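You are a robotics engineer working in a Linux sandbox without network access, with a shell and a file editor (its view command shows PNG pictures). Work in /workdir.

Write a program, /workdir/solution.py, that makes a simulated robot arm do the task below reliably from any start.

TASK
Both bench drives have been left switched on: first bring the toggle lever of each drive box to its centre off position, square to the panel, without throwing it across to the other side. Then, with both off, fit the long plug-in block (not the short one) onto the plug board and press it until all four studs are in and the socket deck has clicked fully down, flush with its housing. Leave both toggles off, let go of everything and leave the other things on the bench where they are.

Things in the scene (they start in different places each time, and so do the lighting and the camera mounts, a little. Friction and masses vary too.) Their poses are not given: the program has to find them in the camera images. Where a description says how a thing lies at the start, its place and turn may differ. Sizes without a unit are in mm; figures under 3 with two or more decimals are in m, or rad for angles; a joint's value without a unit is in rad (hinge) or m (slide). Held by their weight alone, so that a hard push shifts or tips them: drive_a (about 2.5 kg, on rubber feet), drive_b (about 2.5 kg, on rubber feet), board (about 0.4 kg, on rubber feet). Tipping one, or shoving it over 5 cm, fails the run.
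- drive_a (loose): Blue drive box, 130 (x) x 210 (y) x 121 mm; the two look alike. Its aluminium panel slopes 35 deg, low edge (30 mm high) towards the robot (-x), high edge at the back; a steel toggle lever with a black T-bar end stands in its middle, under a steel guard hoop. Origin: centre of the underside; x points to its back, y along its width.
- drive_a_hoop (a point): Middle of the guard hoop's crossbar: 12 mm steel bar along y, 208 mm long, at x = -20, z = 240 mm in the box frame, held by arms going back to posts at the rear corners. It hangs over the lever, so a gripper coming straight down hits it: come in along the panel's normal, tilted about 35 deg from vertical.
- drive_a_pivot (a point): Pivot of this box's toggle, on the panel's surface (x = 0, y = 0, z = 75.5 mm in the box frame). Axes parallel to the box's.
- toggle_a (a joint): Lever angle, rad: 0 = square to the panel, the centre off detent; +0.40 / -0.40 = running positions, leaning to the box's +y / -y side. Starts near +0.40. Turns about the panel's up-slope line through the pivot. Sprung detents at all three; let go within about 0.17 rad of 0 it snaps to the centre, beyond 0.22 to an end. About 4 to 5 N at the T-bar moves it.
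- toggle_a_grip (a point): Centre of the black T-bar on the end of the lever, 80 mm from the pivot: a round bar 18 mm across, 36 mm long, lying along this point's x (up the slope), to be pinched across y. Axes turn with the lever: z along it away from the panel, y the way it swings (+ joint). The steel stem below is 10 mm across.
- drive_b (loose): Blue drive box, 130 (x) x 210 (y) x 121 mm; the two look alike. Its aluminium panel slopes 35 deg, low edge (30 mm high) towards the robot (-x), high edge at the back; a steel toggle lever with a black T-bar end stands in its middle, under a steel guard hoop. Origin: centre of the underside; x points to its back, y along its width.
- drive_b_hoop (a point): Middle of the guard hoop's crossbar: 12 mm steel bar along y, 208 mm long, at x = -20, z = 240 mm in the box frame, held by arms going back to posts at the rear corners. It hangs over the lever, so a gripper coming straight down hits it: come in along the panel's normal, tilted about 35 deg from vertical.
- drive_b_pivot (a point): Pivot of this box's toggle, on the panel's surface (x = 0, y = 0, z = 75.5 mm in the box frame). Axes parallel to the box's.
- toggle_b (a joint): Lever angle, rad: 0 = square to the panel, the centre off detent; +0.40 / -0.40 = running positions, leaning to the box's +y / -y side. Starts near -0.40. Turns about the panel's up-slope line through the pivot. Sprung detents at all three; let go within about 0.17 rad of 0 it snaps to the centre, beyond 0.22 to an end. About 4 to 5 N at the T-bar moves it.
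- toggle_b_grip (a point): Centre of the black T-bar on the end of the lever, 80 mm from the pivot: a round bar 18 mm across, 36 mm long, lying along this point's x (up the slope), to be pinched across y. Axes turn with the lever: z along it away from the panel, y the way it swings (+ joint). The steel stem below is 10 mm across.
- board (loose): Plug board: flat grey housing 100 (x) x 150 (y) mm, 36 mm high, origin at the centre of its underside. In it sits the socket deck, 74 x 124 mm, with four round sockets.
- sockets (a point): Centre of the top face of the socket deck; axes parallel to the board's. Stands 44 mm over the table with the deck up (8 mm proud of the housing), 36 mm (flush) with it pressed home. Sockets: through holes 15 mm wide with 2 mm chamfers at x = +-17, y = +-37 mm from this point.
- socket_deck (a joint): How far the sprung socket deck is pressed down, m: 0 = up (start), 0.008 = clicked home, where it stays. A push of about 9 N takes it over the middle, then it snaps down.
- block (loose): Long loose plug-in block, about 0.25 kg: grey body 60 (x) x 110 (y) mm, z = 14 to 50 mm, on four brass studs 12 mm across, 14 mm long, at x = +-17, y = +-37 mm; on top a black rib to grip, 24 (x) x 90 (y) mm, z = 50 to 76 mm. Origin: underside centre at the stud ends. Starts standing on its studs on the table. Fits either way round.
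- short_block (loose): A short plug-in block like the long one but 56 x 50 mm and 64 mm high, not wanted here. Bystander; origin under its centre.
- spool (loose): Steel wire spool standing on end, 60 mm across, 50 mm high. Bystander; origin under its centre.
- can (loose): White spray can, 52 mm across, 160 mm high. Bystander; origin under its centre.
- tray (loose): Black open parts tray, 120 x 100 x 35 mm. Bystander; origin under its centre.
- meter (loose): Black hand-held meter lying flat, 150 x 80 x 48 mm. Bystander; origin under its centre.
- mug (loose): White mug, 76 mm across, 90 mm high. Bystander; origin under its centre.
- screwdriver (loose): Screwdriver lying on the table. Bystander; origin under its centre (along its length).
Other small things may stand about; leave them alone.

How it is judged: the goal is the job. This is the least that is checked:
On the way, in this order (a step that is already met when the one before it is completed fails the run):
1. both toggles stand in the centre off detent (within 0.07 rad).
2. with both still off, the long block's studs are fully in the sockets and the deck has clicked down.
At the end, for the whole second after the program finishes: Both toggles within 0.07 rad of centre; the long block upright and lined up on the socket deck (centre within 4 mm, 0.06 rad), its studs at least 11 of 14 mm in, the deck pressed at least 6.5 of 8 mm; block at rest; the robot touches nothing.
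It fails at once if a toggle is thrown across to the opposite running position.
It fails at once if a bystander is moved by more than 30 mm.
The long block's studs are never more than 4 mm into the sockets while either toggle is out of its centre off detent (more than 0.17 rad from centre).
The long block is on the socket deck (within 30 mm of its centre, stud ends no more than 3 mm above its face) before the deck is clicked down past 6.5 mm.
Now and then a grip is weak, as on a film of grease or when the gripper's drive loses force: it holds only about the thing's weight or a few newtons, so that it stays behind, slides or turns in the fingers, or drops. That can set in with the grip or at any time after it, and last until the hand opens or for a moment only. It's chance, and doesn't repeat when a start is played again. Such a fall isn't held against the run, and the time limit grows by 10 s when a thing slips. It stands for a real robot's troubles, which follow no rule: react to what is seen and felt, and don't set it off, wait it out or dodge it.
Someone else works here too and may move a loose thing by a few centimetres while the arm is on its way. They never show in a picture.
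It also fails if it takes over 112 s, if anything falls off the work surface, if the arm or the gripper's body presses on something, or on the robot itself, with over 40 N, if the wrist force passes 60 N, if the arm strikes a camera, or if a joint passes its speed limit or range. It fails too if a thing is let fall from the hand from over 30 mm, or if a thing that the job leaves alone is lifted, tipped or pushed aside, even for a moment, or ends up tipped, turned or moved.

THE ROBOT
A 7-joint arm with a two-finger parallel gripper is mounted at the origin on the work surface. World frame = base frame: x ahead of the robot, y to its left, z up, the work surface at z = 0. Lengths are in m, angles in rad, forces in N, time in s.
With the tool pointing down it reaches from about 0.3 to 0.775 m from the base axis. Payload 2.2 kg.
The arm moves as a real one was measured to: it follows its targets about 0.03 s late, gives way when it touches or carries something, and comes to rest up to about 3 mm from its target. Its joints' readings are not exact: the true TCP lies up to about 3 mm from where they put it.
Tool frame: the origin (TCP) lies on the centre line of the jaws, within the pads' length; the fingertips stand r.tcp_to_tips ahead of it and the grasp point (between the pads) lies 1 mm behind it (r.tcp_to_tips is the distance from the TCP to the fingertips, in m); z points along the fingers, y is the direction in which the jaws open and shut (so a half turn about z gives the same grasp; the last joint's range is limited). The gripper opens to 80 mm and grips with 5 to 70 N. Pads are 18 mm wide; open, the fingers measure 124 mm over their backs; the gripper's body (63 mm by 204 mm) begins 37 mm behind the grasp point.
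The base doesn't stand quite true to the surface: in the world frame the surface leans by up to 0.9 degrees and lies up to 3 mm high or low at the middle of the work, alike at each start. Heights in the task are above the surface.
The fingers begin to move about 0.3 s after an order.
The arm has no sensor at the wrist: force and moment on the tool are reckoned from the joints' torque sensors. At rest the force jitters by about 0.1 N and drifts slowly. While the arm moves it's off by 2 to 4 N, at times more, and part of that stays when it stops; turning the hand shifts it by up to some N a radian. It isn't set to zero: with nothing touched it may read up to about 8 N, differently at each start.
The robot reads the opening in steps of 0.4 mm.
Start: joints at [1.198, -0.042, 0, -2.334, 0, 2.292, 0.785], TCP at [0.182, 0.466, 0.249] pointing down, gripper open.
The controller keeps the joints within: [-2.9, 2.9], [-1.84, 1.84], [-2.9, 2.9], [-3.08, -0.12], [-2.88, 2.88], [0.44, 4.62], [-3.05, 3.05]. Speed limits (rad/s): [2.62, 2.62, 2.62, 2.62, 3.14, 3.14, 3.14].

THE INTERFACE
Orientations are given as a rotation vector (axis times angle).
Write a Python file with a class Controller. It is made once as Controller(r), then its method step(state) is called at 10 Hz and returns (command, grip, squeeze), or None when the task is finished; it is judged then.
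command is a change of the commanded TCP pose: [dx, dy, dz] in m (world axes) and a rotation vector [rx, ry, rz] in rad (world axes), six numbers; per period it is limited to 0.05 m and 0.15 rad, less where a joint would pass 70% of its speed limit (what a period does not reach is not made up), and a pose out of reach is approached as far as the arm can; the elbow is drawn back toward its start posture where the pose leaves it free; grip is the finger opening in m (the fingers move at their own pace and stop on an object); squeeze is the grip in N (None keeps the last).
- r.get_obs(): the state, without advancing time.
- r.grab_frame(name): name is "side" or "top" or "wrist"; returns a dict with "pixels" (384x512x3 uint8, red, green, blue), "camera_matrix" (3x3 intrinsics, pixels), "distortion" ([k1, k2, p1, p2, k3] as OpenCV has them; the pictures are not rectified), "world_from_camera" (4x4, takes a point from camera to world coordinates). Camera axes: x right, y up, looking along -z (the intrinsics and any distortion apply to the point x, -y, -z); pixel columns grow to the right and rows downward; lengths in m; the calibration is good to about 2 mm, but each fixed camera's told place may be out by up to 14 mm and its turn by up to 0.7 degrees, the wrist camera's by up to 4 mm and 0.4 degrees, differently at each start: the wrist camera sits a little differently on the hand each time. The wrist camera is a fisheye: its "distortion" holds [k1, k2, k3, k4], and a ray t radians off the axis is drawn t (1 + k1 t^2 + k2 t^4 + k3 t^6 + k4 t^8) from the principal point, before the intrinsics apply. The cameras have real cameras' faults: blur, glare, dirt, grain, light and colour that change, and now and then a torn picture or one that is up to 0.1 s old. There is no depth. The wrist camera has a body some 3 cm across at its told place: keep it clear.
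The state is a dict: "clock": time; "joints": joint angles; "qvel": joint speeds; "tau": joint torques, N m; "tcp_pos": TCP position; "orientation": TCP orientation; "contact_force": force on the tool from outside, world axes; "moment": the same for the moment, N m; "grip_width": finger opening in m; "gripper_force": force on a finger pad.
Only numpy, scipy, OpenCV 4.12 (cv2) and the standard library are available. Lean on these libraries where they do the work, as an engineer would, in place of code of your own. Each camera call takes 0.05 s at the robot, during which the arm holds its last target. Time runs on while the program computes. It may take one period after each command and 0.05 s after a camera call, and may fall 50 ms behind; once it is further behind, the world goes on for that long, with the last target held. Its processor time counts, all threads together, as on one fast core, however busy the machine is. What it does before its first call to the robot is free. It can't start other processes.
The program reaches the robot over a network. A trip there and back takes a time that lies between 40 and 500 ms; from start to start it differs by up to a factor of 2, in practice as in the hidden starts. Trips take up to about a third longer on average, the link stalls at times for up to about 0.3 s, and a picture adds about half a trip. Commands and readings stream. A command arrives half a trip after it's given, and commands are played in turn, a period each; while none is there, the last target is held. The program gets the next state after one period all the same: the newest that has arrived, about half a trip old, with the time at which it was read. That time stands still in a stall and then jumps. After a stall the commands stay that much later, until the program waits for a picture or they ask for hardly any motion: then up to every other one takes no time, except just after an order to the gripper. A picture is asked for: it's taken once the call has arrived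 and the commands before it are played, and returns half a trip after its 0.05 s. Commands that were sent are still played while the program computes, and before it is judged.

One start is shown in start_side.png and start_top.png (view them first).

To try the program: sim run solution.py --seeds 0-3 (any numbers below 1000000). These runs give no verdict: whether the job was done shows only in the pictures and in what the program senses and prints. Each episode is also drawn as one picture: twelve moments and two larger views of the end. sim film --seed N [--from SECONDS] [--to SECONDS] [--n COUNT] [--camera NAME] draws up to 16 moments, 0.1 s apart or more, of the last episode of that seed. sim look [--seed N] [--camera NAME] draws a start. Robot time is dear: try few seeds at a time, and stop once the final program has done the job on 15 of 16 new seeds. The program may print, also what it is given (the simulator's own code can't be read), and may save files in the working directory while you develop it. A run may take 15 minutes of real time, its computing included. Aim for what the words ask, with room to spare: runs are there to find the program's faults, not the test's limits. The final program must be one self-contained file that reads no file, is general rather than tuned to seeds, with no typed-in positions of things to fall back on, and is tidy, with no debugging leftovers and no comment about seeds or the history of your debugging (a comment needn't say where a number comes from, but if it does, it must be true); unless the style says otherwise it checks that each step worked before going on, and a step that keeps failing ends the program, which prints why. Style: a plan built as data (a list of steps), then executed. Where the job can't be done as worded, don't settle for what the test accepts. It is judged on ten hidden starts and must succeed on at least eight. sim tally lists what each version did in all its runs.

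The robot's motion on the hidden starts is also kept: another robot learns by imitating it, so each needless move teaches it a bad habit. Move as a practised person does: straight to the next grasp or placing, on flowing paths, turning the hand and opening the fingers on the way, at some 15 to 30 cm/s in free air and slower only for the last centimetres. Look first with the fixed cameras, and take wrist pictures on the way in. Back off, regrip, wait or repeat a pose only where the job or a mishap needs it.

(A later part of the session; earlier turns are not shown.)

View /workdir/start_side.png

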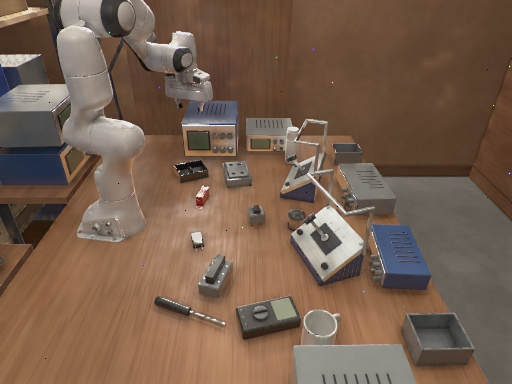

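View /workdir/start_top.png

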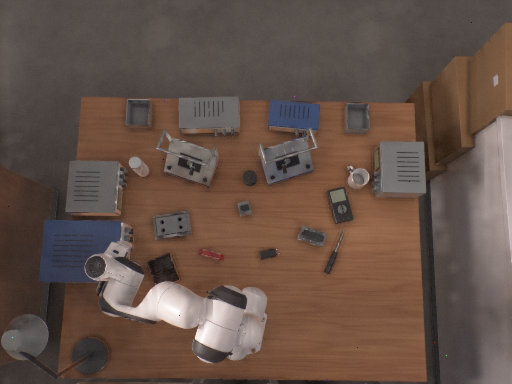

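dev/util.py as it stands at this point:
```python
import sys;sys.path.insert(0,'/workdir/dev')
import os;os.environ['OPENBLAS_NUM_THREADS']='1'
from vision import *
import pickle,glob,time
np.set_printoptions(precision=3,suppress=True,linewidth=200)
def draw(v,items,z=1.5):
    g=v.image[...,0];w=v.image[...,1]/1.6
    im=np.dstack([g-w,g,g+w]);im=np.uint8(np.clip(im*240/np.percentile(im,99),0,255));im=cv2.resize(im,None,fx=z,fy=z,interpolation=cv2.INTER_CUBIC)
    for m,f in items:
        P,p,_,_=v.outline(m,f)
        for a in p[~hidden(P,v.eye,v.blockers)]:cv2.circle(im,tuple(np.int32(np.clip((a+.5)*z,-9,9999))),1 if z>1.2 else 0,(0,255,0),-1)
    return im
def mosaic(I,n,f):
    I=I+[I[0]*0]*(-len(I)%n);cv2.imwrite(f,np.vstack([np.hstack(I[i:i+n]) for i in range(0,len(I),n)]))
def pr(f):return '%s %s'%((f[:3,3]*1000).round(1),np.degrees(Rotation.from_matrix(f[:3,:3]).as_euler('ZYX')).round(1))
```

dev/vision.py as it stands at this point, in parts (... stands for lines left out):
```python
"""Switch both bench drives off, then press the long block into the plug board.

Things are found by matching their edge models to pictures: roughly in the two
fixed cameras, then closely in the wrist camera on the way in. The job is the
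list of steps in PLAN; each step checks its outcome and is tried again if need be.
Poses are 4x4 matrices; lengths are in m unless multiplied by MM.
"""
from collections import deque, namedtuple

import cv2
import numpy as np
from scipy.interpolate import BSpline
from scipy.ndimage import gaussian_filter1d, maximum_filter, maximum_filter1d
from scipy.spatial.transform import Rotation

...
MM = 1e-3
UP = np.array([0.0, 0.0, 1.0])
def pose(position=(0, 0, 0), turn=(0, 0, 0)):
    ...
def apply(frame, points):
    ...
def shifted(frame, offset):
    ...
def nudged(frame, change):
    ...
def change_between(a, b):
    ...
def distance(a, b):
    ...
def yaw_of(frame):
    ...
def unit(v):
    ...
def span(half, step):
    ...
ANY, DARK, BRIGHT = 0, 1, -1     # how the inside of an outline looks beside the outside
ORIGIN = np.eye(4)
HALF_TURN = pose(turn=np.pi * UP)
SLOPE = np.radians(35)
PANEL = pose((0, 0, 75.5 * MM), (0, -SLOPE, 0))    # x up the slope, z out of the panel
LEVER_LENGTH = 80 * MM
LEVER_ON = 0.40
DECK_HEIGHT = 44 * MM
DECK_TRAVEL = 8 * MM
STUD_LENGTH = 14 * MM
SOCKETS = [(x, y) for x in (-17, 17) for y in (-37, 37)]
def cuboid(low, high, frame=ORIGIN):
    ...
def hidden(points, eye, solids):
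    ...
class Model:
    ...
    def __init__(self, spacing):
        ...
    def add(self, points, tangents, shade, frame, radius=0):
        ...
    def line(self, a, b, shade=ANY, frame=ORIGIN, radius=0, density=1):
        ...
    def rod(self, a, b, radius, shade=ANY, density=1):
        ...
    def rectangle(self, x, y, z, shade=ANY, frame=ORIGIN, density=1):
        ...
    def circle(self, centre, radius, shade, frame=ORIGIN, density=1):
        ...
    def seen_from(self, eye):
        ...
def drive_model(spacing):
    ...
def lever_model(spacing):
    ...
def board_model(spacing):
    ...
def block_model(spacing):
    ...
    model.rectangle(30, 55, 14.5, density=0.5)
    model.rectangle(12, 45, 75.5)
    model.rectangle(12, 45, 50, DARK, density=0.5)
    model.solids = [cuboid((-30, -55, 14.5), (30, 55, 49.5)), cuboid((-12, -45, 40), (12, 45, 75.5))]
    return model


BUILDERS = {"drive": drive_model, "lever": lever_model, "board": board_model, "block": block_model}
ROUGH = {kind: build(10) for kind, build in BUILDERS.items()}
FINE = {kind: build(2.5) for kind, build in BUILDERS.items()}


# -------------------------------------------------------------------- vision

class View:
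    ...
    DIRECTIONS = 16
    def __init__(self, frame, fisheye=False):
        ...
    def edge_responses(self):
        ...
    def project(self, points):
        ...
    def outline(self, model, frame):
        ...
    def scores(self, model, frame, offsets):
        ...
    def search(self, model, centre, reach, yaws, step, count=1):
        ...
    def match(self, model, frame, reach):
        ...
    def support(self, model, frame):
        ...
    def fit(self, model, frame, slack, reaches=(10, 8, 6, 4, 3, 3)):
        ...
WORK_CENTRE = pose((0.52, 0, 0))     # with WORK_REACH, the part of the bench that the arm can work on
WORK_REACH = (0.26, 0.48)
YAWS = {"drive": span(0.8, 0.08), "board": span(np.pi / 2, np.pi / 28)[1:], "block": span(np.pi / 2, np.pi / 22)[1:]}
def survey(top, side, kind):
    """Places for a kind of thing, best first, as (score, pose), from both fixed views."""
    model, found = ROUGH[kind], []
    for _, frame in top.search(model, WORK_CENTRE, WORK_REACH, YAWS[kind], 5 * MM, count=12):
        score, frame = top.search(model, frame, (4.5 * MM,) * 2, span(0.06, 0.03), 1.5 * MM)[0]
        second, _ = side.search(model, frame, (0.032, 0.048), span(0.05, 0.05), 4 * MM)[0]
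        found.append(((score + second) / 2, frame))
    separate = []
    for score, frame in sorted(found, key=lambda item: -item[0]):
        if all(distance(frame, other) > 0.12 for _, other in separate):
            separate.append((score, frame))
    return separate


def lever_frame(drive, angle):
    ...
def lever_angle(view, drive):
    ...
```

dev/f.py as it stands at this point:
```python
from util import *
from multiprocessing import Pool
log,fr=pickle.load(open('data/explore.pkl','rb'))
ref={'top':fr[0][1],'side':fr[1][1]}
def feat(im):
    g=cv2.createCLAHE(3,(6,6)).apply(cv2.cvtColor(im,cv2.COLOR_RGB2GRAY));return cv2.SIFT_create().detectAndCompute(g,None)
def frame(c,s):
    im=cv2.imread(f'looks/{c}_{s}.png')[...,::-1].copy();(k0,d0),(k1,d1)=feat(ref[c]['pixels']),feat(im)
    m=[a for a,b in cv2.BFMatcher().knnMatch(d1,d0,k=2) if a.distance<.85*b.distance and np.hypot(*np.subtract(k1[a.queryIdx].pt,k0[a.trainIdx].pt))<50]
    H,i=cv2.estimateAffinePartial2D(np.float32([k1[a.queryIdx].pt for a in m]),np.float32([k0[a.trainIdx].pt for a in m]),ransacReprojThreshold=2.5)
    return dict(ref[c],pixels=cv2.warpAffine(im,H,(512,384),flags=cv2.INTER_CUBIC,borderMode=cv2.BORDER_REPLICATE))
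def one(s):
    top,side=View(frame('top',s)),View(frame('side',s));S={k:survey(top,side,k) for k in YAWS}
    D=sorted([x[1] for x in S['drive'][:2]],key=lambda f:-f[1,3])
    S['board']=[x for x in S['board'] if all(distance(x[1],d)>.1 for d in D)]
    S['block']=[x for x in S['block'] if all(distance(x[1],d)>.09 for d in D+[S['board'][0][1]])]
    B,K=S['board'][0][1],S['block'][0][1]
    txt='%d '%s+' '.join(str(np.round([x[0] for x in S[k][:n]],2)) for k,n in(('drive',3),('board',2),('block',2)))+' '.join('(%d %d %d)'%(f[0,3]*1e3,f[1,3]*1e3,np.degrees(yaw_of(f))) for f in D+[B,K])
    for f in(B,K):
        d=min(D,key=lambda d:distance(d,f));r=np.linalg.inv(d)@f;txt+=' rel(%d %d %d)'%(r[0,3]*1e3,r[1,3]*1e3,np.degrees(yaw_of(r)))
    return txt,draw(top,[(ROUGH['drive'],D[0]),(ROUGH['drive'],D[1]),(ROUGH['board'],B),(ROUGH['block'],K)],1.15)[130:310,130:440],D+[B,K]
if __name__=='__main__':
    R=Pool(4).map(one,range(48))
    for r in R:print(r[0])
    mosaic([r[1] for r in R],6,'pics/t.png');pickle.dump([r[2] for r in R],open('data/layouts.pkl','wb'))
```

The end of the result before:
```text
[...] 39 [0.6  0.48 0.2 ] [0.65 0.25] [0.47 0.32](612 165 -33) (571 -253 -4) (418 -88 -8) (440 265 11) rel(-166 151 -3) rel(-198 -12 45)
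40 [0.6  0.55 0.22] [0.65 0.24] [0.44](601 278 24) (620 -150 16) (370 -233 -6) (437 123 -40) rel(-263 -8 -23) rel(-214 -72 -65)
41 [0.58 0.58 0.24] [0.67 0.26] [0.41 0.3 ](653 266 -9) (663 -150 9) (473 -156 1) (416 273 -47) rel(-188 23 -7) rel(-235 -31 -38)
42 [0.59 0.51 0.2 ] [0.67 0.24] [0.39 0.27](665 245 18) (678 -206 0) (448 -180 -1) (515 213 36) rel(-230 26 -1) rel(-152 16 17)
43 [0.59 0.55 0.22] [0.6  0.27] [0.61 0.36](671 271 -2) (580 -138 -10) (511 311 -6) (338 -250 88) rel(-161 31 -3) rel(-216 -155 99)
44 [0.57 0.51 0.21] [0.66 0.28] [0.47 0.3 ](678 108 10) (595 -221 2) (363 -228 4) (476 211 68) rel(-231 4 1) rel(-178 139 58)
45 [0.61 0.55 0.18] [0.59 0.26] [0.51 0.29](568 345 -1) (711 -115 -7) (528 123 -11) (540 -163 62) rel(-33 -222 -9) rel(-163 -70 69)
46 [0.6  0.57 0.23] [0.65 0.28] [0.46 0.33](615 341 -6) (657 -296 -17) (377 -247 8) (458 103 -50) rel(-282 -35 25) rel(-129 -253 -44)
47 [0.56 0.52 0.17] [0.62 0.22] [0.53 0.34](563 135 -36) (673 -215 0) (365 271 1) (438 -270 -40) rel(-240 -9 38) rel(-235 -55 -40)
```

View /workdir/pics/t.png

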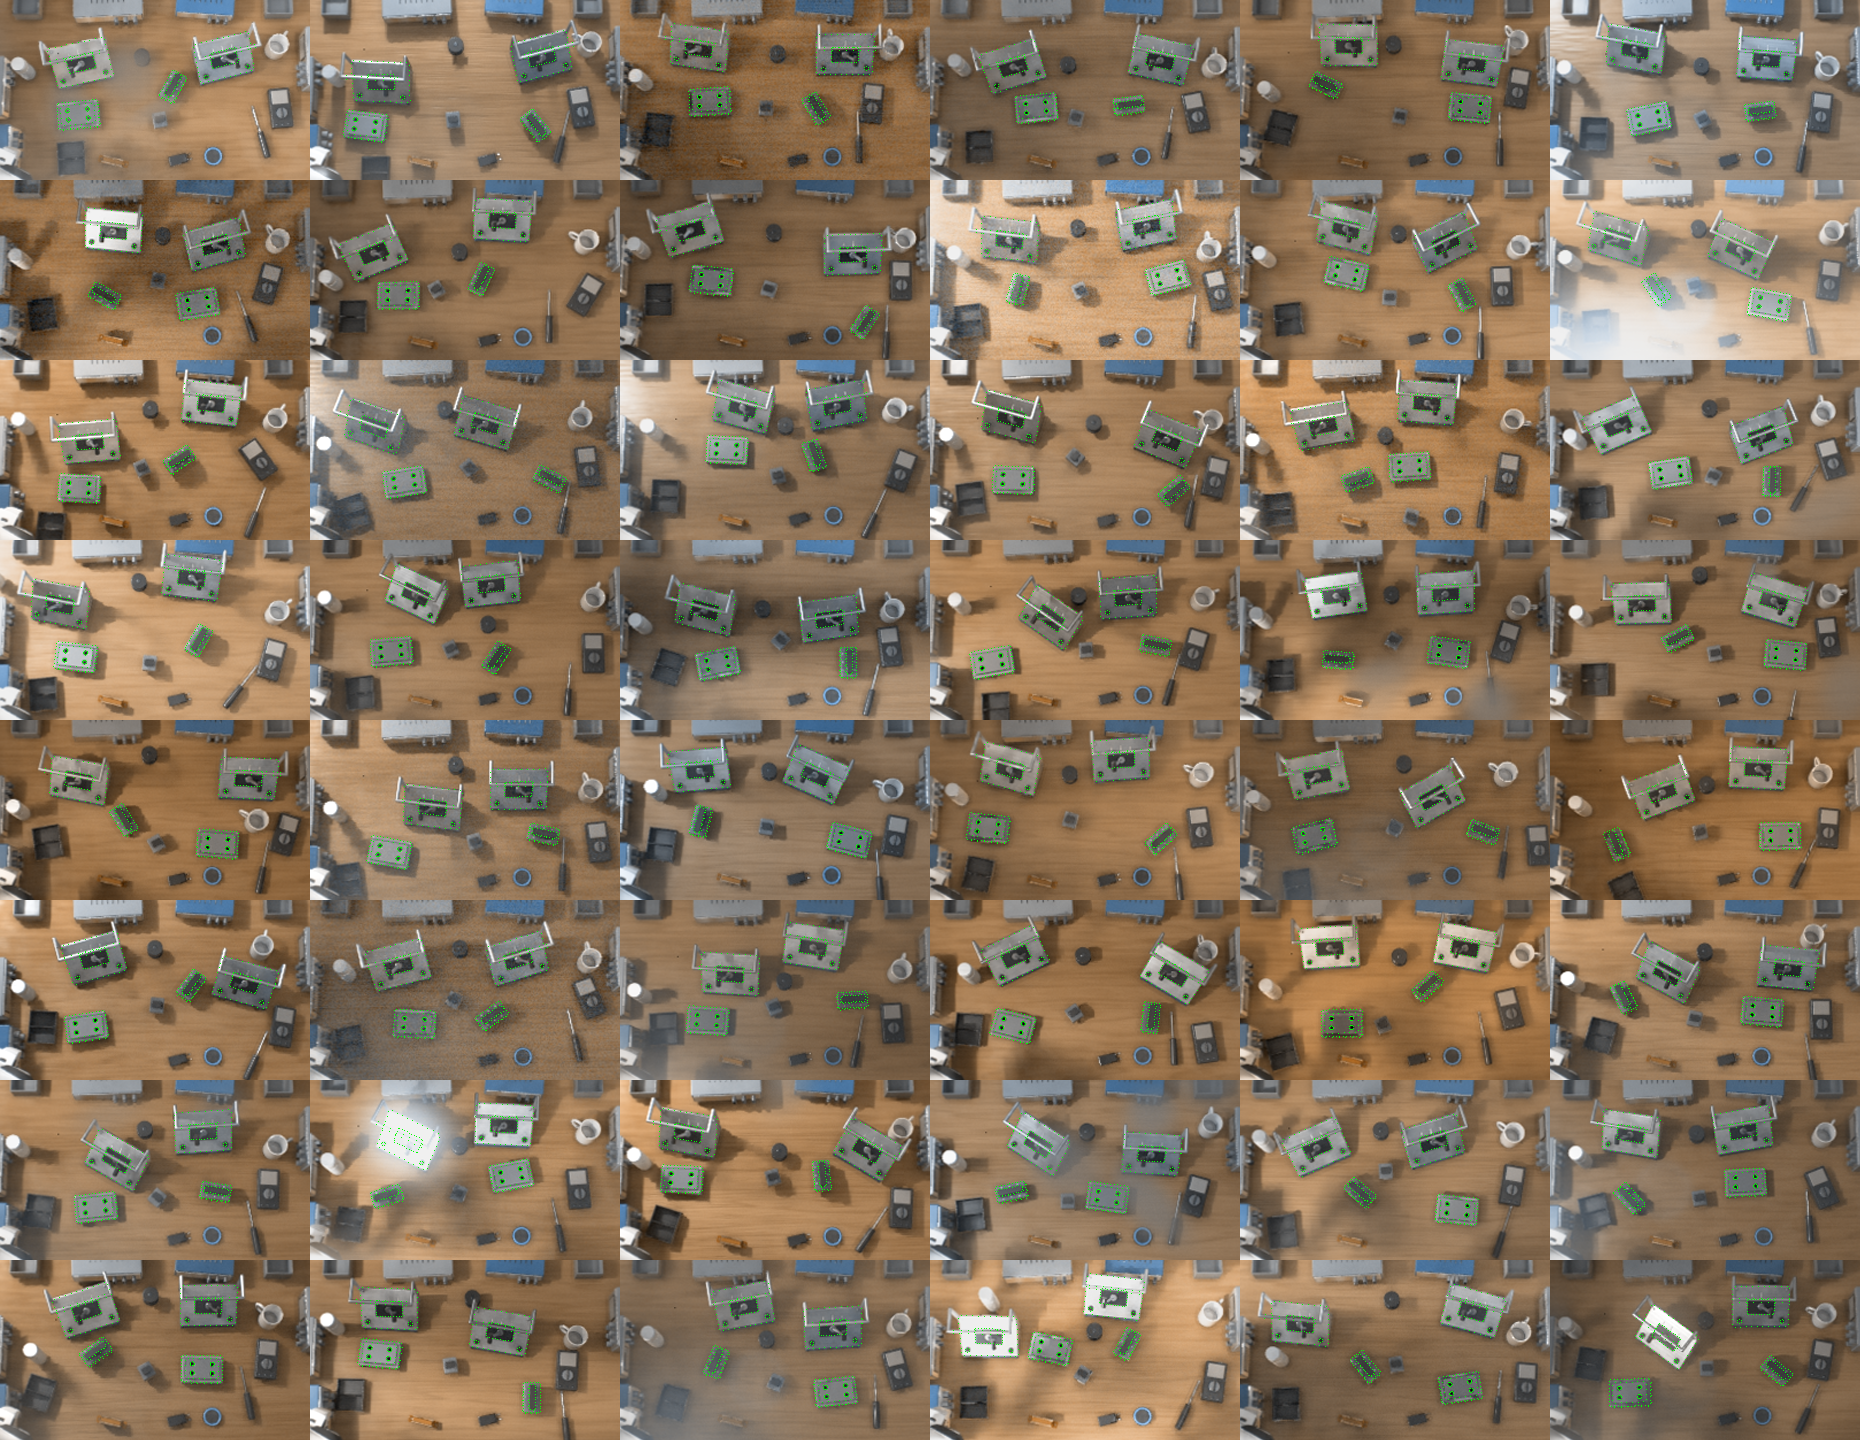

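```bash
cd /workdir; python3 - <<'E'
s=open('dev/vision.py').read()
s=s.replace('''BUILDERS = {"drive": drive_model, "lever": lever_model, "board": board_model, "block": block_model}
''','''def cylinder_model(radius, height, spacing):
    model = Model(spacing)
    model.circle((0, 0, height), radius - 2, BRIGHT, density=1.5)
    model.rod((0, 0, 0), (0, 0, height), radius, BRIGHT)
    return model


TALL_THINGS = {"can": (26, 160), "mug": (38, 90)}      # radius and height, mm
BUILDERS = {"drive": drive_model, "lever": lever_model, "board": board_model, "block": block_model,
            **{kind: partial(cylinder_model, *size) for kind, size in TALL_THINGS.items()}}
''').replace("import deque, namedtuple\n","import namedtuple\nfrom functools import partial\nfrom itertools import product\n").replace("YAWS[kind], 5","YAWS.get(kind, [0]), 5")
open('dev/vision.py','w').write(s)
s=open('dev/f.py').read()
s=s.replace("for k in YAWS}","for k in [*YAWS,'can','mug']}").replace("    return txt,draw(top,[","""    for k in('can','mug'):S[k]=[x for x in S[k] if all(distance(x[1],d)>.09 for d in D+[B,K])]
    txt='%d '%s+' '.join(str(np.round([x[0] for x in S[k][:2]],2))+str(S[k][0][1][:2,3]) for k in('can','mug'))
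    return txt,draw(top,[*[(ROUGH[k],S[k][0][1]) for k in('can','mug')],""").replace("130:440],D+[B,K]","120:440],D+[B,K,S['can'][0][1],S['mug'][0][1]]")
open('dev/f.py','w').write(s)
E
python3 dev/f.py
cat > dev/motion.py <<'E'


# ----------------------------------------------------------------- clearance

# Boxes in the tool frame as (low corner, high corner): gripper body, wrist, camera, fingers.
HAND = MM * np.array([[(-32, -102, -104), (32, 102, -37)], [(-50, -50, -260), (50, 50, -104)],
                      [(64, -9, -99), (95, 21, -69)], [(-11, -52, -37), (11, 52, 8)]])
HAND_BODY = HAND[:3]
LOADED_HAND = np.r_[HAND, MM * np.array([[(-60, -30, 0), (60, 30, 66)]])]


def beads(a, b, radius):
    """Spheres (x, y, z, radius) along a line given in mm."""
    count = 2 + int(np.linalg.norm(np.subtract(b, a)) / 12)
    return MM * np.c_[np.linspace(a, b, count), np.full(count, radius)]


def drive_beads():
    bar = apply(PANEL, MM * np.array([(-14, 0, 80), (14, 0, 80)])) / MM
    rows = [beads(*bar, 10), beads((-20, -100, 240), (-20, 100, 240), 6)]
    for y in (-100, 100):
        rows += [beads((-20, y, 240), (60, y, 240), 6), beads((60, y, 240), (60, y, 116), 6),
                 beads((60, y, 116), (-60, y, 30), 6)]
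    return np.concatenate(rows)


BEADS = {"drive": drive_beads(),
         **{kind: beads((0, 0, 0), (0, 0, height - 0.6 * radius), radius + 5)
            for kind, (radius, height) in TALL_THINGS.items()}}


def clearance(tools, boxes, spheres):
    """The least gap between the spheres and the boxes carried through the tool poses."""
    tools = np.asarray(tools)
    local = ((spheres[:, :3] - tools[:, None, :3, 3]) @ tools[:, :3, :3])[:, :, None]
    beyond = np.maximum(boxes[:, 0] - local, local - boxes[:, 1])
    gaps = np.linalg.norm(beyond.clip(0), axis=3) + beyond.max(3).clip(None, 0)
    return (gaps.min(2) - spheres[:, 3]).min()


# -------------------------------------------------------------------- motion

PERIOD = 0.1
FAST, NEAR, SLOW = 0.28, 0.10, 0.025      # m/s
TURN_RATE = 1.2                           # rad/s
LINKS = [(0, 0.333, 0), (0, 0, -1), (0, 0.316, 1), (0.0825, 0, 1),
         (-0.0825, 0.384, -1), (0, 0, 1), (0.088, 0, 1)]       # a, d, quarter turns of twist
LINK_FRAMES = [pose((a, 0, 0), (twist * np.pi / 2, 0, 0)) @ pose(d * UP) for a, d, twist in LINKS]
TOOL_FRAME = pose(0.2112 * UP, -np.pi / 4 * UP)
START_JOINTS = np.array([1.198, -0.042, 0, -2.334, 0, 2.292, 0.785])
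JOINT_LOW = np.array([-2.9, -1.84, -2.9, -3.08, -2.88, 0.44, -3.05])
JOINT_HIGH = np.array([2.9, 1.84, 2.9, -0.12, 2.88, 4.62, 3.05])
JOINT_STRIDE = 0.52 * PERIOD * np.array([2.62] * 4 + [3.14] * 3)
POSTURE_PULL = 0.07 * np.array([0, 1, 1, 1, 1, 1, 0])
RAMP = np.array([1, 3, 4, 3, 1]) / 12


def kinematics(joints):
    """The tool pose and the Jacobian."""
    frames = [ORIGIN]
    for link, angle in zip(LINK_FRAMES, joints):
        frames.append(frames[-1] @ link @ pose(turn=angle * UP))
    tool, frames = frames[-1] @ TOOL_FRAME, np.array(frames[1:])
    axes = frames[:, :3, 2]
    return tool, np.hstack([np.cross(axes, tool[:3, 3] - frames[:, :3, 3]), axes]).T


def predict_joints(joints, path):
    """The joint angles that the arm's own controller will take along a path."""
    out = [np.array(joints)]
    for target in path[1:]:
        tool, jacobian = kinematics(out[-1])
        pull = POSTURE_PULL * (START_JOINTS - out[-1])
        wanted = change_between(tool, target) - jacobian @ pull
        out.append(out[-1] + pull + np.linalg.lstsq(jacobian, wanted, rcond=1e-3)[0])
    return np.array(out)


def hand_angles(tool):
    """Outward pitch, sideways lean and spin of the hand; the spin is kept in the last joint's range."""
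    bearing = np.arctan2(tool[1, 3], tool[0, 3])
    local = pose(turn=(np.pi, 0, 0)) @ pose(turn=-bearing * UP) @ tool
    pitch, lean, spin = Rotation.from_matrix(local[:3, :3]).as_euler("YXZ")
    return np.array([pitch, lean, (spin + START_JOINTS[6] + np.pi) % (2 * np.pi) - np.pi - START_JOINTS[6]])


def coordinates(tool):
    return np.r_[tool[:3, 3], hand_angles(tool)]


def tool_poses(rows):
    """The inverse of coordinates(), for many rows at once."""
    bearings = np.arctan2(rows[:, 1], rows[:, 0])
    turns = (Rotation.from_rotvec(np.outer(bearings, UP)) * Rotation.from_euler("x", np.pi)
             * Rotation.from_euler("YXZ", rows[:, 3:]))
    out = np.tile(ORIGIN, (len(rows), 1, 1))
    out[:, :3, :3], out[:, :3, 3] = turns.as_matrix(), rows[:, :3]
    return out


def curve(corners):
    """A spline over 0..1 from the first row of coordinates to the last, rounding the others."""
    degree = min(2, len(corners) - 1)
    knots = np.r_[[0] * degree, np.linspace(0, 1, len(corners) - degree + 1), [1] * degree]
    return BSpline(knots, np.array(corners), degree)


def timed(spline, joints, speed, end_speed=NEAR):
    """Tool poses and joint angles along a spline, one per period, within all speed limits."""
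    grid = np.linspace(0, 1, 150)
    poses = tool_poses(spline(grid))
    turns = Rotation.from_matrix(poses[:, :3, :3])
    lengths = np.linalg.norm(np.diff(poses[:, :3, 3], axis=0), axis=1)
    left = lengths.sum() - np.cumsum(lengths)
    speeds = np.interp(left, [0.015, 0.05], [min(speed, end_speed), speed])
    durations = np.maximum(lengths / speeds, (turns[1:] * turns[:-1].inv()).magnitude() / TURN_RATE) + 1e-6
    for _ in range(4):
        clock = np.r_[0, np.cumsum(durations)]
        count = int(np.ceil(clock[-1] / PERIOD))
        ticks = np.r_[0, np.cumsum(np.convolve(np.full(count, clock[-1] / count), RAMP))]
        marks = np.interp(ticks, clock, grid)
        path = tool_poses(spline(marks))
        angles = predict_joints(joints, path)
        load = (abs(np.diff(angles, axis=0)) / JOINT_STRIDE).max(1)
        if load.max() < 1.1:
            break
        stretch = gaussian_filter1d(maximum_filter1d(load.clip(1, 3), 3), 1)
        durations *= np.interp(grid[1:], (marks[1:] + marks[:-1]) / 2, stretch)
    return path, angles


DETOURS = sorted(product((0, 0.05, 0.1, 0.16, -0.06), (0, 0.05, 0.11, 0.2)), key=np.linalg.norm)   # inward, up


def route(leaving, arriving, joints, boxes, spheres):
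    """The most direct free path that leaves by one list of poses and arrives by another."""
    first, last = [coordinates(p) for p in leaving], [coordinates(p) for p in arriving]
    middle = (first[-1] + last[0]) / 2
    inward = -unit(middle[:3] * (1, 1, 0))
    gap_at_ends = clearance([*leaving, *arriving], boxes, spheres)
    # Pitching the hand while it doesn't lean takes the wrist through straight without flipping it.
    unleaned = np.r_[middle[:3], max(first[-1][3], last[0][3]), 0, middle[5]]
    options = []
    for (pull, lift), via in product(DETOURS, (middle, (middle + unleaned) / 2, unleaned)):
        spline = curve([*first, via + np.r_[pull * inward + lift * UP, 0, 0, 0], *last])
        ends = np.array([len(first) - 1, len(first)]) / (len(first) + len(last) - 1)
        poses = tool_poses(spline(np.linspace(max(0, ends[0] - 0.15), min(1, ends[1] + 0.3), 20)))
        fault = max(0, min(0.025, gap_at_ends - 3 * MM) if gap_at_ends > 0.015 else 0.012) - clearance(poses, boxes, spheres)
        options.append((max(fault, 0), spline))
        if fault <= 0:
            path, angles = timed(spline, joints, FAST)
            fault = joint_fault(angles)
            if fault <= 0:
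                return path
            options[-1] = (0.1 * fault, spline)
    return timed(min(options, key=lambda option: option[0])[1], joints, FAST)[0]


def joint_fault(angles):
    """By how much a motion crowds a joint's limit or flips the wrist over; zero if it doesn't."""
    room = np.minimum(angles - JOINT_LOW, JOINT_HIGH - angles)
    crowding = (np.minimum(0.06, room[0] - 0.01) - room).max()
    return max(0, crowding, abs(angles[-1, 4]) - (2.4 if angles[-1, 5] > np.pi else 1.2))
E
cat > dev/task.py <<'E'


# -------------------------------------------------------------------- grasps

TOGGLE_TILT = np.radians(51)     # beyond the panel's normal, so that the wrist camera stays short of the hoop
TOGGLE_OPENING = 60 * MM
RIB_OPENING = 48 * MM
HAND_DOWN = pose(turn=(np.pi, 0, 0))
SEATED = pose((DECK_HEIGHT - DECK_TRAVEL - STUD_LENGTH) * UP)     # the block in the board's frame
SAFE_GAP = 12 * MM


def backed(tool, way):
    return tool @ pose(-way * UP)


def toggle_grasp(drive, angle, roll):
    """The tool on the T-bar. The bar is round, so the hand needn't turn with the lever."""
    tool = drive @ PANEL @ pose(turn=(roll, 0, 0)) @ pose(turn=(0, SLOPE - TOGGLE_TILT, 0)) @ HAND_DOWN
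    tool[:3, 3] = apply(lever_frame(drive, angle), (-5 * MM, 0, LEVER_LENGTH))
    return tool


def choose_roll(drive, angles, spheres, present=0.0):
    """The least roll about the T-bar that keeps the hand's body clear at these lever angles."""
    def cost(roll):
        tools = [backed(toggle_grasp(drive, angle, roll), way) for angle in angles for way in (0, 0.03)]
        return abs(roll - present) + 100 * max(0, SAFE_GAP - clearance(tools, HAND_BODY, spheres))
    return min(span(0.4, 0.1), key=cost)


def rib_grasp(tilt, offset):
    """The tool on the block's rib, in the block's frame; the camera is on the +y side."""
    height = 62 * MM + 7 * MM * abs(tilt)
    return pose((0, offset, height), np.pi / 2 * UP) @ pose(turn=(0, -tilt, 0)) @ HAND_DOWN


def turning_cost(start, tool):
    """The spin from one tool pose to another, made dear near the last joint's limits."""
    spin = hand_angles(tool)[2]
    return abs(spin - hand_angles(start)[2]) + 30 * max(0, abs(spin + START_JOINTS[6]) - 2.6)


def choose_rib_grasp(tool, block, board, spheres):
    """The plainest grasp that leaves the hand clear both where the block is and on the board.

    Returns the block's and the board's poses, each the way round to be used, and the grasp.
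    """
    def crowding(frame):
        return 400 * max(0, SAFE_GAP - clearance([frame, shifted(frame, 0.03 * UP)], HAND_BODY, spheres))

    options = []
    for tilt, offset in product((0, 0.25, 0.5, -0.25), (0, -0.012, 0.012, -0.024, 0.024)):
        grasp = rib_grasp(tilt, offset)
        picks = [(f, turning_cost(tool, f @ grasp) + crowding(f @ grasp)) for f in (block, block @ HALF_TURN)]
        places = [(f, crowding(f @ SEATED @ grasp)) for f in (board, board @ HALF_TURN)]
        for (pick, pick_cost), (place, place_cost) in product(picks, places):
            camera_trails = place[:3, 1] @ (place[:3, 3] - pick[:3, 3]) < 0
            cost = (pick_cost + place_cost + turning_cost(pick @ grasp, place @ grasp) + 1.5 * camera_trails
                    + 4 * abs(tilt) + 100 * abs(offset))
            options.append((cost, pick, place, grasp))
    return min(options, key=lambda option: option[0])[1:]


def board_viewpoint(board, grasp):
    """The tool pose, just short of the sockets, from which two of them show past the held block."""
    eye = apply(grasp, HAND[2].mean(0))
    rise = 0.03
    hidden_to = max(eye[1] + (0.055 - eye[1]) * (eye[2] + rise) / (eye[2] - z) for z in (0.014, 0.05))
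    return board @ pose((0, min(0, 0.005 - hidden_to), DECK_HEIGHT + rise)) @ grasp
E
cat > dev/g.py <<'E'
from util import *
exec(open('dev/motion.py').read()+open('dev/task.py').read())
L=pickle.load(open('data/layouts.pkl','rb'))
for s,(d0,d1,B,K,can,mug) in enumerate(L):
    sp=np.concatenate([np.c_[apply(f,BEADS[k][:,:3]),BEADS[k][:,3]] for k,f in(('drive',d0),('drive',d1),('can',can),('mug',mug))])
    q=START_JOINTS;T=kinematics(q)[0];lv=[T];out='%2d'%s;tm=0
    def run(path,boxes,show=True):
        global q,T,out
        a=predict_joints(q,path);q=a[-1];T=path[-1];room=np.minimum(a-JOINT_LOW,JOINT_HIGH-a).min(0)
        ln=np.linalg.norm(np.diff(path[:,:3,3],axis=0),axis=1).sum()
        out+=(' | %.1fs x%.1f'%(len(path)/10,ln/distance(path[0],T)) if show else '')+' c%d j%d:%.2f%s'%(1e3*clearance(path,boxes,sp),room.argmin()+1,room.min(),'!!' if joint_fault(a)>0 else '')
    for d in(d0,d1):
        r=choose_roll(d,(-.3,.3),sp);g=toggle_grasp(d,0,r)
        t=time.time();p=route(lv,[backed(g,.07)],q,HAND,sp);tm=max(tm,time.time()-t);run(p,HAND_BODY)
        run(timed(curve([coordinates(T),coordinates(g)]),q,NEAR)[0],HAND_BODY,0);lv=[T,backed(T,.03),backed(T,.07)];out+=' r%.1f'%r
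    t=time.time();K,B,G=choose_rib_grasp(T,K,B,sp);t2=time.time()-t;g=K@G
    t=time.time();p=route(lv,[shifted(g,.08*UP)],q,HAND,sp);tm=max(tm,time.time()-t);run(p,HAND_BODY)
    run(timed(curve([coordinates(T),coordinates(g)]),q,NEAR)[0],HAND_BODY,0)
    v=board_viewpoint(B,G)
    t=time.time();p=route([T,shifted(T,.05*UP),shifted(T,.1*UP)],[shifted(v,.025*UP),v],q,LOADED_HAND,sp);tm=max(tm,time.time()-t);run(p,LOADED_HAND)
    run(timed(curve([coordinates(x) for x in(T,B@pose(.06*UP)@G,B@pose(.04*UP)@G,B@SEATED@G)]),q,NEAR)[0],HAND_BODY,0)
    print(out,'G %.2f %d'%(G[1,2],G[1,3]*1e3),'t%.2f %.2f'%(tm,t2))
E
python3 dev/g.py
```

```text
0 [0.56 0.36][0.597 0.474] [0.51 0.38][ 0.676 -0.464]
1 [0.45 0.36][0.57  0.469] [0.35 0.33][0.382 0.23 ]
2 [0.64 0.37][0.554 0.481] [0.54 0.32][ 0.671 -0.446]
3 [0.48 0.38][0.609 0.452] [0.34 0.3 ][ 0.448 -0.057]
4 [0.65 0.38][0.511 0.452] [0.42 0.31][ 0.697 -0.466]
5 [0.39 0.35][0.457 0.439] [0.36 0.33][0.695 0.082]
6 [0.58 0.35][0.554 0.478] [0.36 0.3 ][0.73  0.212]
7 [0.76 0.38][0.48 0.48] [0.32 0.32][0.636 0.112]
8 [0.58 0.33][0.596 0.484] [0.37 0.31][ 0.514 -0.47 ]
9 [0.5  0.33][0.565 0.454] [0.37 0.34][0.666 0.08 ]
10 [0.7  0.36][0.565 0.47 ] [0.41 0.37][ 0.595 -0.466]
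11 [0.6  0.41][0.55  0.483] [0.35 0.35][0.663 0.075]
12 [0.37 0.36][0.371 0.053] [0.36 0.36][0.455 0.452]
13 [0.43 0.38][0.524 0.484] [0.32 0.32][0.402 0.446]
14 [0.37 0.33][0.58  0.352] [0.36 0.32][0.624 0.465]
15 [0.53 0.35][0.561 0.481] [0.36 0.32][0.415 0.473]
16 [0.39 0.3 ][ 0.45  -0.418] [0.32 0.3 ][0.51 0.4 ]
17 [0.64 0.35][0.554 0.467] [0.35 0.34][0.671 0.112]
18 [0.33 0.31][ 0.357 -0.093] [0.35 0.31][ 0.347 -0.103]
19 [0.44 0.35][0.609 0.478] [0.34 0.27][ 0.713 -0.342]
20 [0.68 0.36][0.539 0.481] [0.49 0.35][ 0.585 -0.442]
21 [0.45 0.35][0.613 0.454] [0.38 0.34][0.624 0.456]
22 [0.56 0.37][0.559 0.478] [0.37 0.34][0.458 0.358]
23 [0.57 0.34][0.567 0.446] [0.48 0.37][ 0.638 -0.469]
24 [0.71 0.34][0.516 0.484] [0.34 0.31][0.288 0.34 ]
25 [0.42 0.34][0.509 0.465] [0.36 0.31][0.354 0.425]
26 [0.4  0.34][0.592 0.43 ] [0.38 0.35][0.28  0.355]
27 [0.62 0.31][0.575 0.459] [0.43 0.38][ 0.646 -0.442]
28 [0.63 0.3 ][0.55  0.484] [0.5  0.33][ 0.646 -0.418]
29 [0.75 0.33][0.53  0.446] [0.37 0.33][0.544 0.451]
30 [0.47 0.37][0.518 0.472] [0.39 0.35][0.265 0.385]
31 [0.56 0.39][0.59  0.433] [0.3  0.28][ 0.677 -0.067]
32 [0.62 0.37][0.503 0.483] [0.34 0.33][0.27  0.344]
33 [0.61 0.42][0.577 0.417] [0.38 0.31][0.259 0.315]
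34 [0.68 0.38][0.519 0.445] [0.34 0.31][0.285 0.282]
35 [0.49 0.35][0.544 0.475] [0.32 0.3 ][0.455 0.42 ]
36 [0.36 0.33][0.589 0.481] [0.35 0.32][ 0.48  -0.423]
37 [0.63 0.34][0.538 0.474] [0.36 0.27][0.549 0.478]
38 [0.4  0.33][0.549 0.483] [0.38 0.37][0.369 0.287]
39 [0.55 0.35][0.55  0.469] [0.38 0.32][0.259 0.356]
40 [0.51 0.4 ][0.621 0.471] [0.33 0.31][0.493 0.442]
41 [0.52 0.36][0.565 0.45 ] [0.42 0.4 ][ 0.645 -0.45 ]
42 [0.45 0.33][0.508 0.43 ] [0.44 0.36][0.404 0.235]
43 [0.53 0.36][0.611 0.48 ] [0.34 0.33][0.448 0.432]
44 [0.64 0.35][0.563 0.439] [0.5  0.34][ 0.606 -0.469]
45 [0.49 0.32][0.704 0.342] [0.35 0.31][0.712 0.356]
46 [0.72 0.35][0.49 0.42] [0.36 0.36][0.704 0.065]
47 [0.66 0.41][0.6   0.483] [0.32 0.31][ 0.496 -0.36 ]
 0 | 4.9s x1.0 c87 j4:0.31 c22 j4:0.53 r0.0 | 3.1s x1.1 c22 j4:0.34 c22 j6:0.83 r0.0 | 3.1s x1.5 c20 j4:0.36 c22 j4:0.81 | 2.8s x1.3 c24 j4:0.64 c16 j4:0.66 G -0.00 0 t0.87 0.09
 1 | 4.9s x1.0 c70 j4:0.30 c22 j4:0.47 r0.0 | 3.3s x1.1 c22 j4:0.18 c22 j2:0.80 r0.0 | 1.9s x1.1 c22 j4:0.62 c83 j4:0.65 | 3.2s x1.2 c-10 j4:0.43 c12 j4:0.87 G -0.25 0 t0.53 0.09
 2 | 4.0s x1.0 c60 j4:0.32 c22 j3:0.79 r0.0 | 3.3s x1.2 c22 j4:0.28 c22 j4:0.68 r0.0 | 1.7s x1.2 c22 j4:0.57 c59 j4:0.61 | 2.3s x1.2 c46 j4:0.56 c27 j4:0.76 G -0.00 0 t1.07 0.09
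 3 | 3.3s x1.0 c87 j4:0.28 c22 j4:0.48 r0.0 | 2.7s x1.1 c22 j4:0.33 c22 j4:0.61 r0.0 | 3.0s x1.2 c22 j4:0.57 c23 j4:0.66 | 2.8s x1.8 c9 j4:0.61 c15 j4:0.61 G -0.00 0 t0.23 0.09
 4 | 4.8s x1.0 c87 j4:0.30 c22 j4:0.63 r0.0 | 3.0s x1.2 c22 j4:0.26 c22 j4:0.58 r0.0 | 2.9s x1.1 c-5 j4:0.50 c-2 j2:1.16 | 3.8s x1.4 c-2 j4:0.55 c4 j4:0.91 G -0.25 24 t0.83 0.07
 5 | 5.4s x1.0 c44 j4:0.30 c22 j4:0.77 r0.0 | 2.7s x1.1 c22 j1:0.07 c22 j1:-0.01!! r0.0 | 2.4s x1.1 c22 j1:-0.01 c19 j1:0.15 | 2.4s x1.2 c19 j1:0.15 c94 j6:0.28 G -0.00 0 t0.78 0.09
 6 | 4.1s x1.0 c87 j4:0.28 c22 j4:0.56 r0.0 | 3.2s x1.2 c22 j4:0.37 c22 j6:0.87 r0.0 | 5.3s x1.1 c22 j4:0.26 c67 j4:0.56 | 3.0s x1.3 c62 j4:0.35 c62 j4:0.37 G -0.00 0 t0.68 0.08
 7 | 5.3s x1.0 c87 j4:0.32 c22 j4:0.52 r0.0 | 2.5s x1.1 c22 j4:0.41 c22 j4:0.67 r0.0 | 1.8s x1.1 c22 j4:0.58 c70 j4:0.65 | 2.7s x1.3 c55 j4:0.55 c21 j4:0.59 G -0.00 0 t0.21 0.08
 8 | 5.5s x1.0 c87 j4:0.32 c22 j4:0.76 r0.0 | 3.1s x1.1 c22 j4:0.38 c22 j6:0.73 r0.0 | 3.8s x1.1 c22 j4:0.46 c99 j4:0.56 | 3.0s x1.2 c74 j4:0.37 c33 j4:0.74 G -0.00 0 t0.58 0.09
 9 | 3.7s x1.0 c70 j4:0.27 c22 j4:0.66 r0.0 | 3.8s x1.2 c22 j4:0.38 c22 j4:0.83 r0.0 | 2.8s x1.1 c22 j4:0.49 c49 j4:0.72 | 2.9s x1.2 c48 j4:0.56 c36 j4:0.87 G -0.00 0 t0.85 0.09
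10 | 4.2s x1.0 c87 j4:0.30 c22 j4:0.67 r0.0 | 4.9s x1.2 c22 j4:0.27 c22 j4:0.68 r0.0 | 1.3s x1.1 c22 j4:0.51 c87 j4:0.51 | 2.4s x1.2 c33 j4:0.31 c14 j4:0.59 G 0.48 0 t0.47 0.08
11 | 5.3s x1.0 c72 j4:0.33 c9 j7:0.66 r0.4 | 2.4s x1.1 c9 j4:0.33 c22 j4:0.33 r0.0 | 2.7s x1.1 c22 j4:0.32 c40 j4:0.64 | 3.0s x1.2 c21 j4:0.46 c23 j1:0.32 G -0.00 0 t0.50 0.09
12 | 3.7s x1.0 c49 j4:0.20 c22 j4:0.29 r0.0 | 2.6s x1.1 c22 j1:0.11 c22 j1:0.03!! r0.0 | 2.9s x2.0 c22 j7:-0.75!! c66 j7:-0.75 | 3.2s x1.6 c23 j7:-0.74!! c12 j6:0.15 G -0.25 0 t3.13 0.09
13 | 4.1s x1.0 c68 j4:0.33 c9 j4:0.63 r0.4 | 2.4s x1.1 c9 j4:0.36 c22 j4:0.38 r0.0 | 4.5s x1.2 c22 j4:0.39 c111 j4:0.74 | 2.8s x1.2 c41 j4:0.38 c40 j4:0.50 G -0.00 0 t0.69 0.09
14 | 5.1s x1.0 c78 j4:0.32 c22 j4:0.62 r0.0 | 4.7s x1.3 c22 j4:0.36 c22 j4:0.79 r0.0 | 1.6s x1.2 c22 j4:0.71 c31 j4:0.79 | 2.2s x1.3 c20 j4:0.61 c13 j4:0.84 G -0.00 12 t0.76 0.08
15 | 3.4s x1.1 c63 j4:0.22 c22 j4:0.75 r0.0 | 3.0s x1.1 c22 j1:0.14 c22 j1:0.00!! r0.0 | 2.3s x1.5 c22 j1:0.01 c26 j4:0.68 | 3.1s x1.2 c26 j4:0.33 c60 j4:0.57 G -0.00 0 t1.35 0.08
16 | 4.2s x1.0 c87 j4:0.29 c22 j4:0.48 r0.0 | 2.3s x1.1 c22 j1:0.38 c22 j1:0.26 r0.0 | 3.2s x1.1 c22 j4:0.24 c62 j7:0.25 | 1.7s x1.5 c62 j7:0.27 c69 j4:0.53 G -0.00 0 t0.76 0.08
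17 | 4.6s x1.0 c87 j4:0.34 c22 j4:0.57 r0.0 | 2.9s x1.1 c12 j4:0.30 c22 j6:0.57 r0.0 | 2.2s x1.2 c22 j7:0.44 c32 j7:0.45 | 2.5s x1.3 c32 j5:0.35 c92 j5:0.49 G 0.25 0 t0.23 0.09
18 | 3.5s x1.1 c87 j4:0.27 c22 j7:0.68 r0.0 | 2.7s x1.1 c14 j1:0.36 c22 j1:0.23 r0.0 | 4.1s x1.6 c22 j1:0.23 c64 j4:0.71 | 2.7s x1.2 c36 j4:0.63 c42 j4:0.64 G -0.00 0 t1.79 0.10
19 | 3.6s x1.0 c87 j4:0.26 c22 j7:0.52 r0.0 | 2.1s x1.2 c13 j1:0.29 c22 j1:0.19 r0.0 | 5.7s x1.2 c22 j1:0.19 c132 j4:0.45 | 2.9s x1.2 c41 j4:0.43 c51 j4:0.68 G -0.00 0 t0.86 0.08
20 | 3.3s x1.0 c87 j4:0.26 c22 j4:0.59 r0.0 | 2.8s x1.1 c22 j4:0.14 c22 j4:0.45 r0.0 | 1.5s x1.2 c22 j4:0.43 c45 j4:0.64 | 2.7s x1.2 c29 j4:0.26 c29 j4:0.47 G -0.00 0 t0.76 0.10
21 | 3.0s x1.0 c87 j4:0.17 c22 j7:0.38 r0.0 | 2.6s x1.4 c14 j1:0.15 c22 j1:0.07 r0.0 | 7.6s x2.1 c22 j1:0.08 c49 j4:0.78 | 3.3s x1.3 c34 j4:0.31 c100 j4:0.71 G -0.00 0 t1.33 0.09
22 | 5.7s x1.0 c87 j4:0.29 c22 j4:0.59 r0.0 | 2.4s x1.1 c22 j4:0.44 c22 j4:0.71 r0.0 | 3.9s x1.1 c22 j4:0.41 c48 j4:0.55 | 3.6s x1.2 c48 j4:0.44 c44 j4:0.58 G -0.00 0 t0.19 0.10
23 | 5.0s x1.0 c87 j4:0.30 c22 j4:0.49 r0.0 | 2.6s x1.1 c22 j1:0.19 c22 j1:0.07 r0.0 | 3.1s x1.1 c3 j7:-1.27!! c3 j7:-1.27 | 2.6s x1.4 c7 j7:-1.24!! c40 j7:-1.14!! G -0.00 0 t1.18 0.10
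24 | 4.4s x1.0 c60 j4:0.29 c22 j4:0.69 r0.0 | 3.4s x1.1 c22 j4:0.29 c22 j4:0.82 r0.0 | 2.6s x1.1 c22 j4:0.50 c24 j4:0.67 | 2.8s x1.3 c25 j4:0.47 c99 j4:0.48 G -0.00 0 t1.21 0.10
25 | 4.2s x1.0 c87 j4:0.11 c22 j4:0.13 r0.0 | 2.2s x1.2 c22 j1:0.06 c22 j1:-0.00!! r0.0 | 3.8s x1.8 c22 j1:0.00 c31 j4:0.77 | 3.0s x1.2 c31 j4:0.21 c52 j4:0.44 G -0.00 0 t0.77 0.10
26 | 4.6s x1.0 c81 j4:0.32 c22 j4:0.70 r0.0 | 2.3s x1.1 c22 j4:0.49 c22 j1:0.51 r0.0 | 2.8s x1.1 c22 j3:0.23 c27 j3:0.58 | 2.9s x1.2 c27 j1:0.50 c55 j1:0.26 G -0.00 0 t0.48 0.09
27 | 4.0s x1.0 c47 j4:0.32 c20 j3:0.79 r0.1 | 2.5s x1.1 c20 j1:0.20 c22 j1:0.12 r0.0 | 4.4s x1.2 c22 j1:0.12 c150 j4:0.68 | 3.2s x1.1 c64 j4:0.45 c54 j4:0.86 G -0.00 0 t1.22 0.09
28 | 4.4s x1.0 c87 j4:0.38 c22 j4:0.64 r0.0 | 4.3s x1.1 c22 j4:0.22 c22 j6:0.76 r0.0 | 4.0s x1.1 c22 j4:0.55 c69 j4:0.85 | 3.3s x1.2 c26 j4:0.42 c51 j4:0.69 G -0.00 0 t0.40 0.11
29 | 3.3s x1.0 c87 j4:0.18 c22 j4:0.32 r0.0 | 2.1s x1.1 c22 j4:0.32 c22 j4:0.67 r0.0 | 3.3s x1.1 c15 j4:0.42 c60 j4:0.72 | 3.1s x1.1 c29 j4:0.39 c87 j4:0.63 G -0.00 0 t0.05 0.09
30 | 5.7s x1.0 c87 j4:0.30 c22 j4:0.50 r0.0 | 2.8s x1.1 c22 j4:0.27 c22 j4:0.49 r0.0 | 4.8s x1.7 c13 j4:0.38 c17 j4:0.87 | 3.0s x1.2 c17 j4:0.49 c80 j4:0.49 G -0.00 0 t0.28 0.09
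31 | 3.3s x1.0 c87 j4:0.26 c22 j4:0.48 r0.0 | 2.5s x1.1 c22 j4:0.36 c22 j6:0.72 r0.0 | 3.2s x1.2 c22 j4:0.36 c63 j4:0.46 | 3.0s x1.3 c57 j4:0.38 c45 j4:0.41 G -0.00 0 t0.23 0.08
32 | 4.4s x1.0 c87 j4:0.24 c22 j4:0.31 r0.0 | 2.1s x1.3 c18 j4:0.25 c22 j1:0.26 r0.0 | 6.8s x1.7 c22 j1:0.26 c57 j4:0.90 | 3.5s x1.2 c30 j4:0.36 c28 j4:0.53 G -0.00 0 t2.78 0.09
33 | 4.2s x1.0 c87 j1:0.24 c22 j1:0.22 r0.0 | 2.7s x1.1 c22 j1:0.22 c22 j4:0.54 r0.0 | 3.6s x1.2 c22 j6:0.24 c18 j6:0.23 | 2.7s x1.2 c18 j6:0.21 c23 j1:0.05!! G -0.00 0 t0.13 0.09
34 | 4.4s x1.0 c87 j4:0.29 c22 j4:0.68 r0.0 | 2.6s x1.1 c22 j1:0.07 c22 j1:-0.02!! r0.0 | 3.6s x2.0 c22 j1:-0.02 c44 j4:0.86 | 3.0s x1.3 c30 j4:0.43 c37 j4:0.43 G -0.00 0 t1.72 0.08
35 | 3.4s x1.0 c87 j4:0.24 c22 j4:0.49 r0.0 | 3.0s x1.2 c22 j4:0.20 c22 j4:0.60 r0.0 | 3.6s x1.1 c12 j4:0.22 c10 j4:0.66 | 6.8s x1.3 c10 j4:0.22 c38 j4:0.56 G 0.48 0 t0.80 0.09
36 | 3.2s x1.0 c87 j4:0.23 c22 j4:0.45 r0.0 | 2.6s x1.3 c12 j1:0.08 c22 j1:0.03!! r0.0 | 2.1s x1.1 c22 j1:0.03 c54 j1:0.10 | 2.8s x1.4 c26 j1:0.10 c23 j6:0.35 G -0.00 0 t0.28 0.08
37 | 3.4s x1.1 c84 j4:0.19 c22 j7:0.66 r0.0 | 2.4s x1.2 c15 j1:0.28 c22 j1:0.17 r0.0 | 3.7s x1.1 c14 j1:0.18 c57 j6:0.20 | 2.9s x1.2 c30 j1:0.08 c18 j6:0.07 G -0.00 0 t1.20 0.13
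38 | 8.0s x1.0 c73 j4:0.36 c13 j7:0.73 r0.3 | 3.1s x1.1 c13 j1:0.21 c22 j1:0.04!! r0.0 | 3.2s x1.2 c22 j1:0.04 c28 j6:0.15 | 3.0s x1.3 c26 j6:0.04!! c-2 j6:-0.04!! G -0.00 0 t0.95 0.09
39 | 3.2s x1.1 c87 j4:0.17 c22 j7:0.49 r0.0 | 4.5s x1.2 c22 j4:0.13 c22 j4:0.43 r0.0 | 9.7s x1.1 c22 j4:0.14 c50 j6:0.44 | 2.5s x1.2 c33 j6:0.44 c41 j5:0.57 G -0.00 0 t1.17 0.09
40 | 5.0s x1.0 c87 j4:0.36 c22 j4:0.47 r0.0 | 2.4s x1.1 c22 j4:0.38 c22 j6:0.75 r0.0 | 4.7s x1.2 c22 j4:0.40 c67 j4:0.53 | 3.1s x1.3 c66 j4:0.37 c84 j4:0.42 G -0.00 0 t0.13 0.08
41 | 4.0s x1.0 c65 j4:0.35 c20 j4:0.69 r0.1 | 2.5s x1.1 c20 j1:0.11 c22 j1:0.05!! r0.0 | 2.6s x1.1 c22 j1:0.06 c94 j7:0.16 | 3.1s x1.6 c36 j7:-1.24!! c20 j7:-1.24 G -0.00 0 t1.40 0.09
42 | 3.6s x1.0 c87 j4:0.43 c22 j4:0.64 r0.0 | 2.5s x1.1 c22 j4:0.53 c22 j4:0.77 r0.0 | 2.5s x1.1 c22 j4:0.57 c7 j7:0.72 | 2.6s x1.4 c5 j4:0.57 c61 j4:0.57 G -0.00 -12 t0.12 0.08
43 | 4.1s x1.0 c87 j4:0.28 c22 j4:0.74 r0.0 | 2.4s x1.1 c22 j4:0.33 c22 j4:0.34 r0.0 | 3.4s x1.2 c22 j4:0.34 c61 j4:0.65 | 3.1s x1.1 c31 j4:0.55 c17 j4:1.21 G -0.25 24 t0.86 0.08
44 | 3.5s x1.0 c87 j4:0.31 c22 j4:0.56 r0.0 | 2.1s x1.1 c15 j4:0.44 c22 j4:0.62 r0.0 | 3.1s x1.1 c22 j4:0.35 c67 j4:0.76 | 2.5s x1.2 c55 j4:0.35 c61 j4:0.37 G -0.00 0 t0.12 0.08
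45 | 3.6s x1.1 c87 j4:0.30 c22 j4:0.61 r0.0 | 2.6s x1.1 c14 j1:0.44 c22 j1:0.30 r0.0 | 3.9s x2.2 c22 j1:0.30 c32 j4:0.92 | 2.5s x1.3 c32 j4:0.77 c33 j4:0.78 G -0.00 0 t2.09 0.09
46 | 4.7s x1.0 c39 j4:0.38 c-7 j4:0.64 r0.4 | 3.1s x1.1 c-7 j1:0.11 c22 j1:-0.02!! r0.0 | 2.3s x1.1 c22 j1:-0.02 c87 j6:0.29 | 2.8s x1.5 c88 j7:-0.75!! c110 j7:-0.76 G -0.00 0 t1.42 0.09
47 | 3.0s x1.1 c87 j4:0.10 c22 j7:0.48 r0.0 | 4.6s x1.4 c22 j4:0.20 c22 j4:0.68 r0.0 | 2.0s x1.1 c22 j4:0.64 c8 j4:0.81 | 3.0s x1.2 c4 j4:0.31 c98 j4:0.65 G -0.25 24 t1.22 0.09
```

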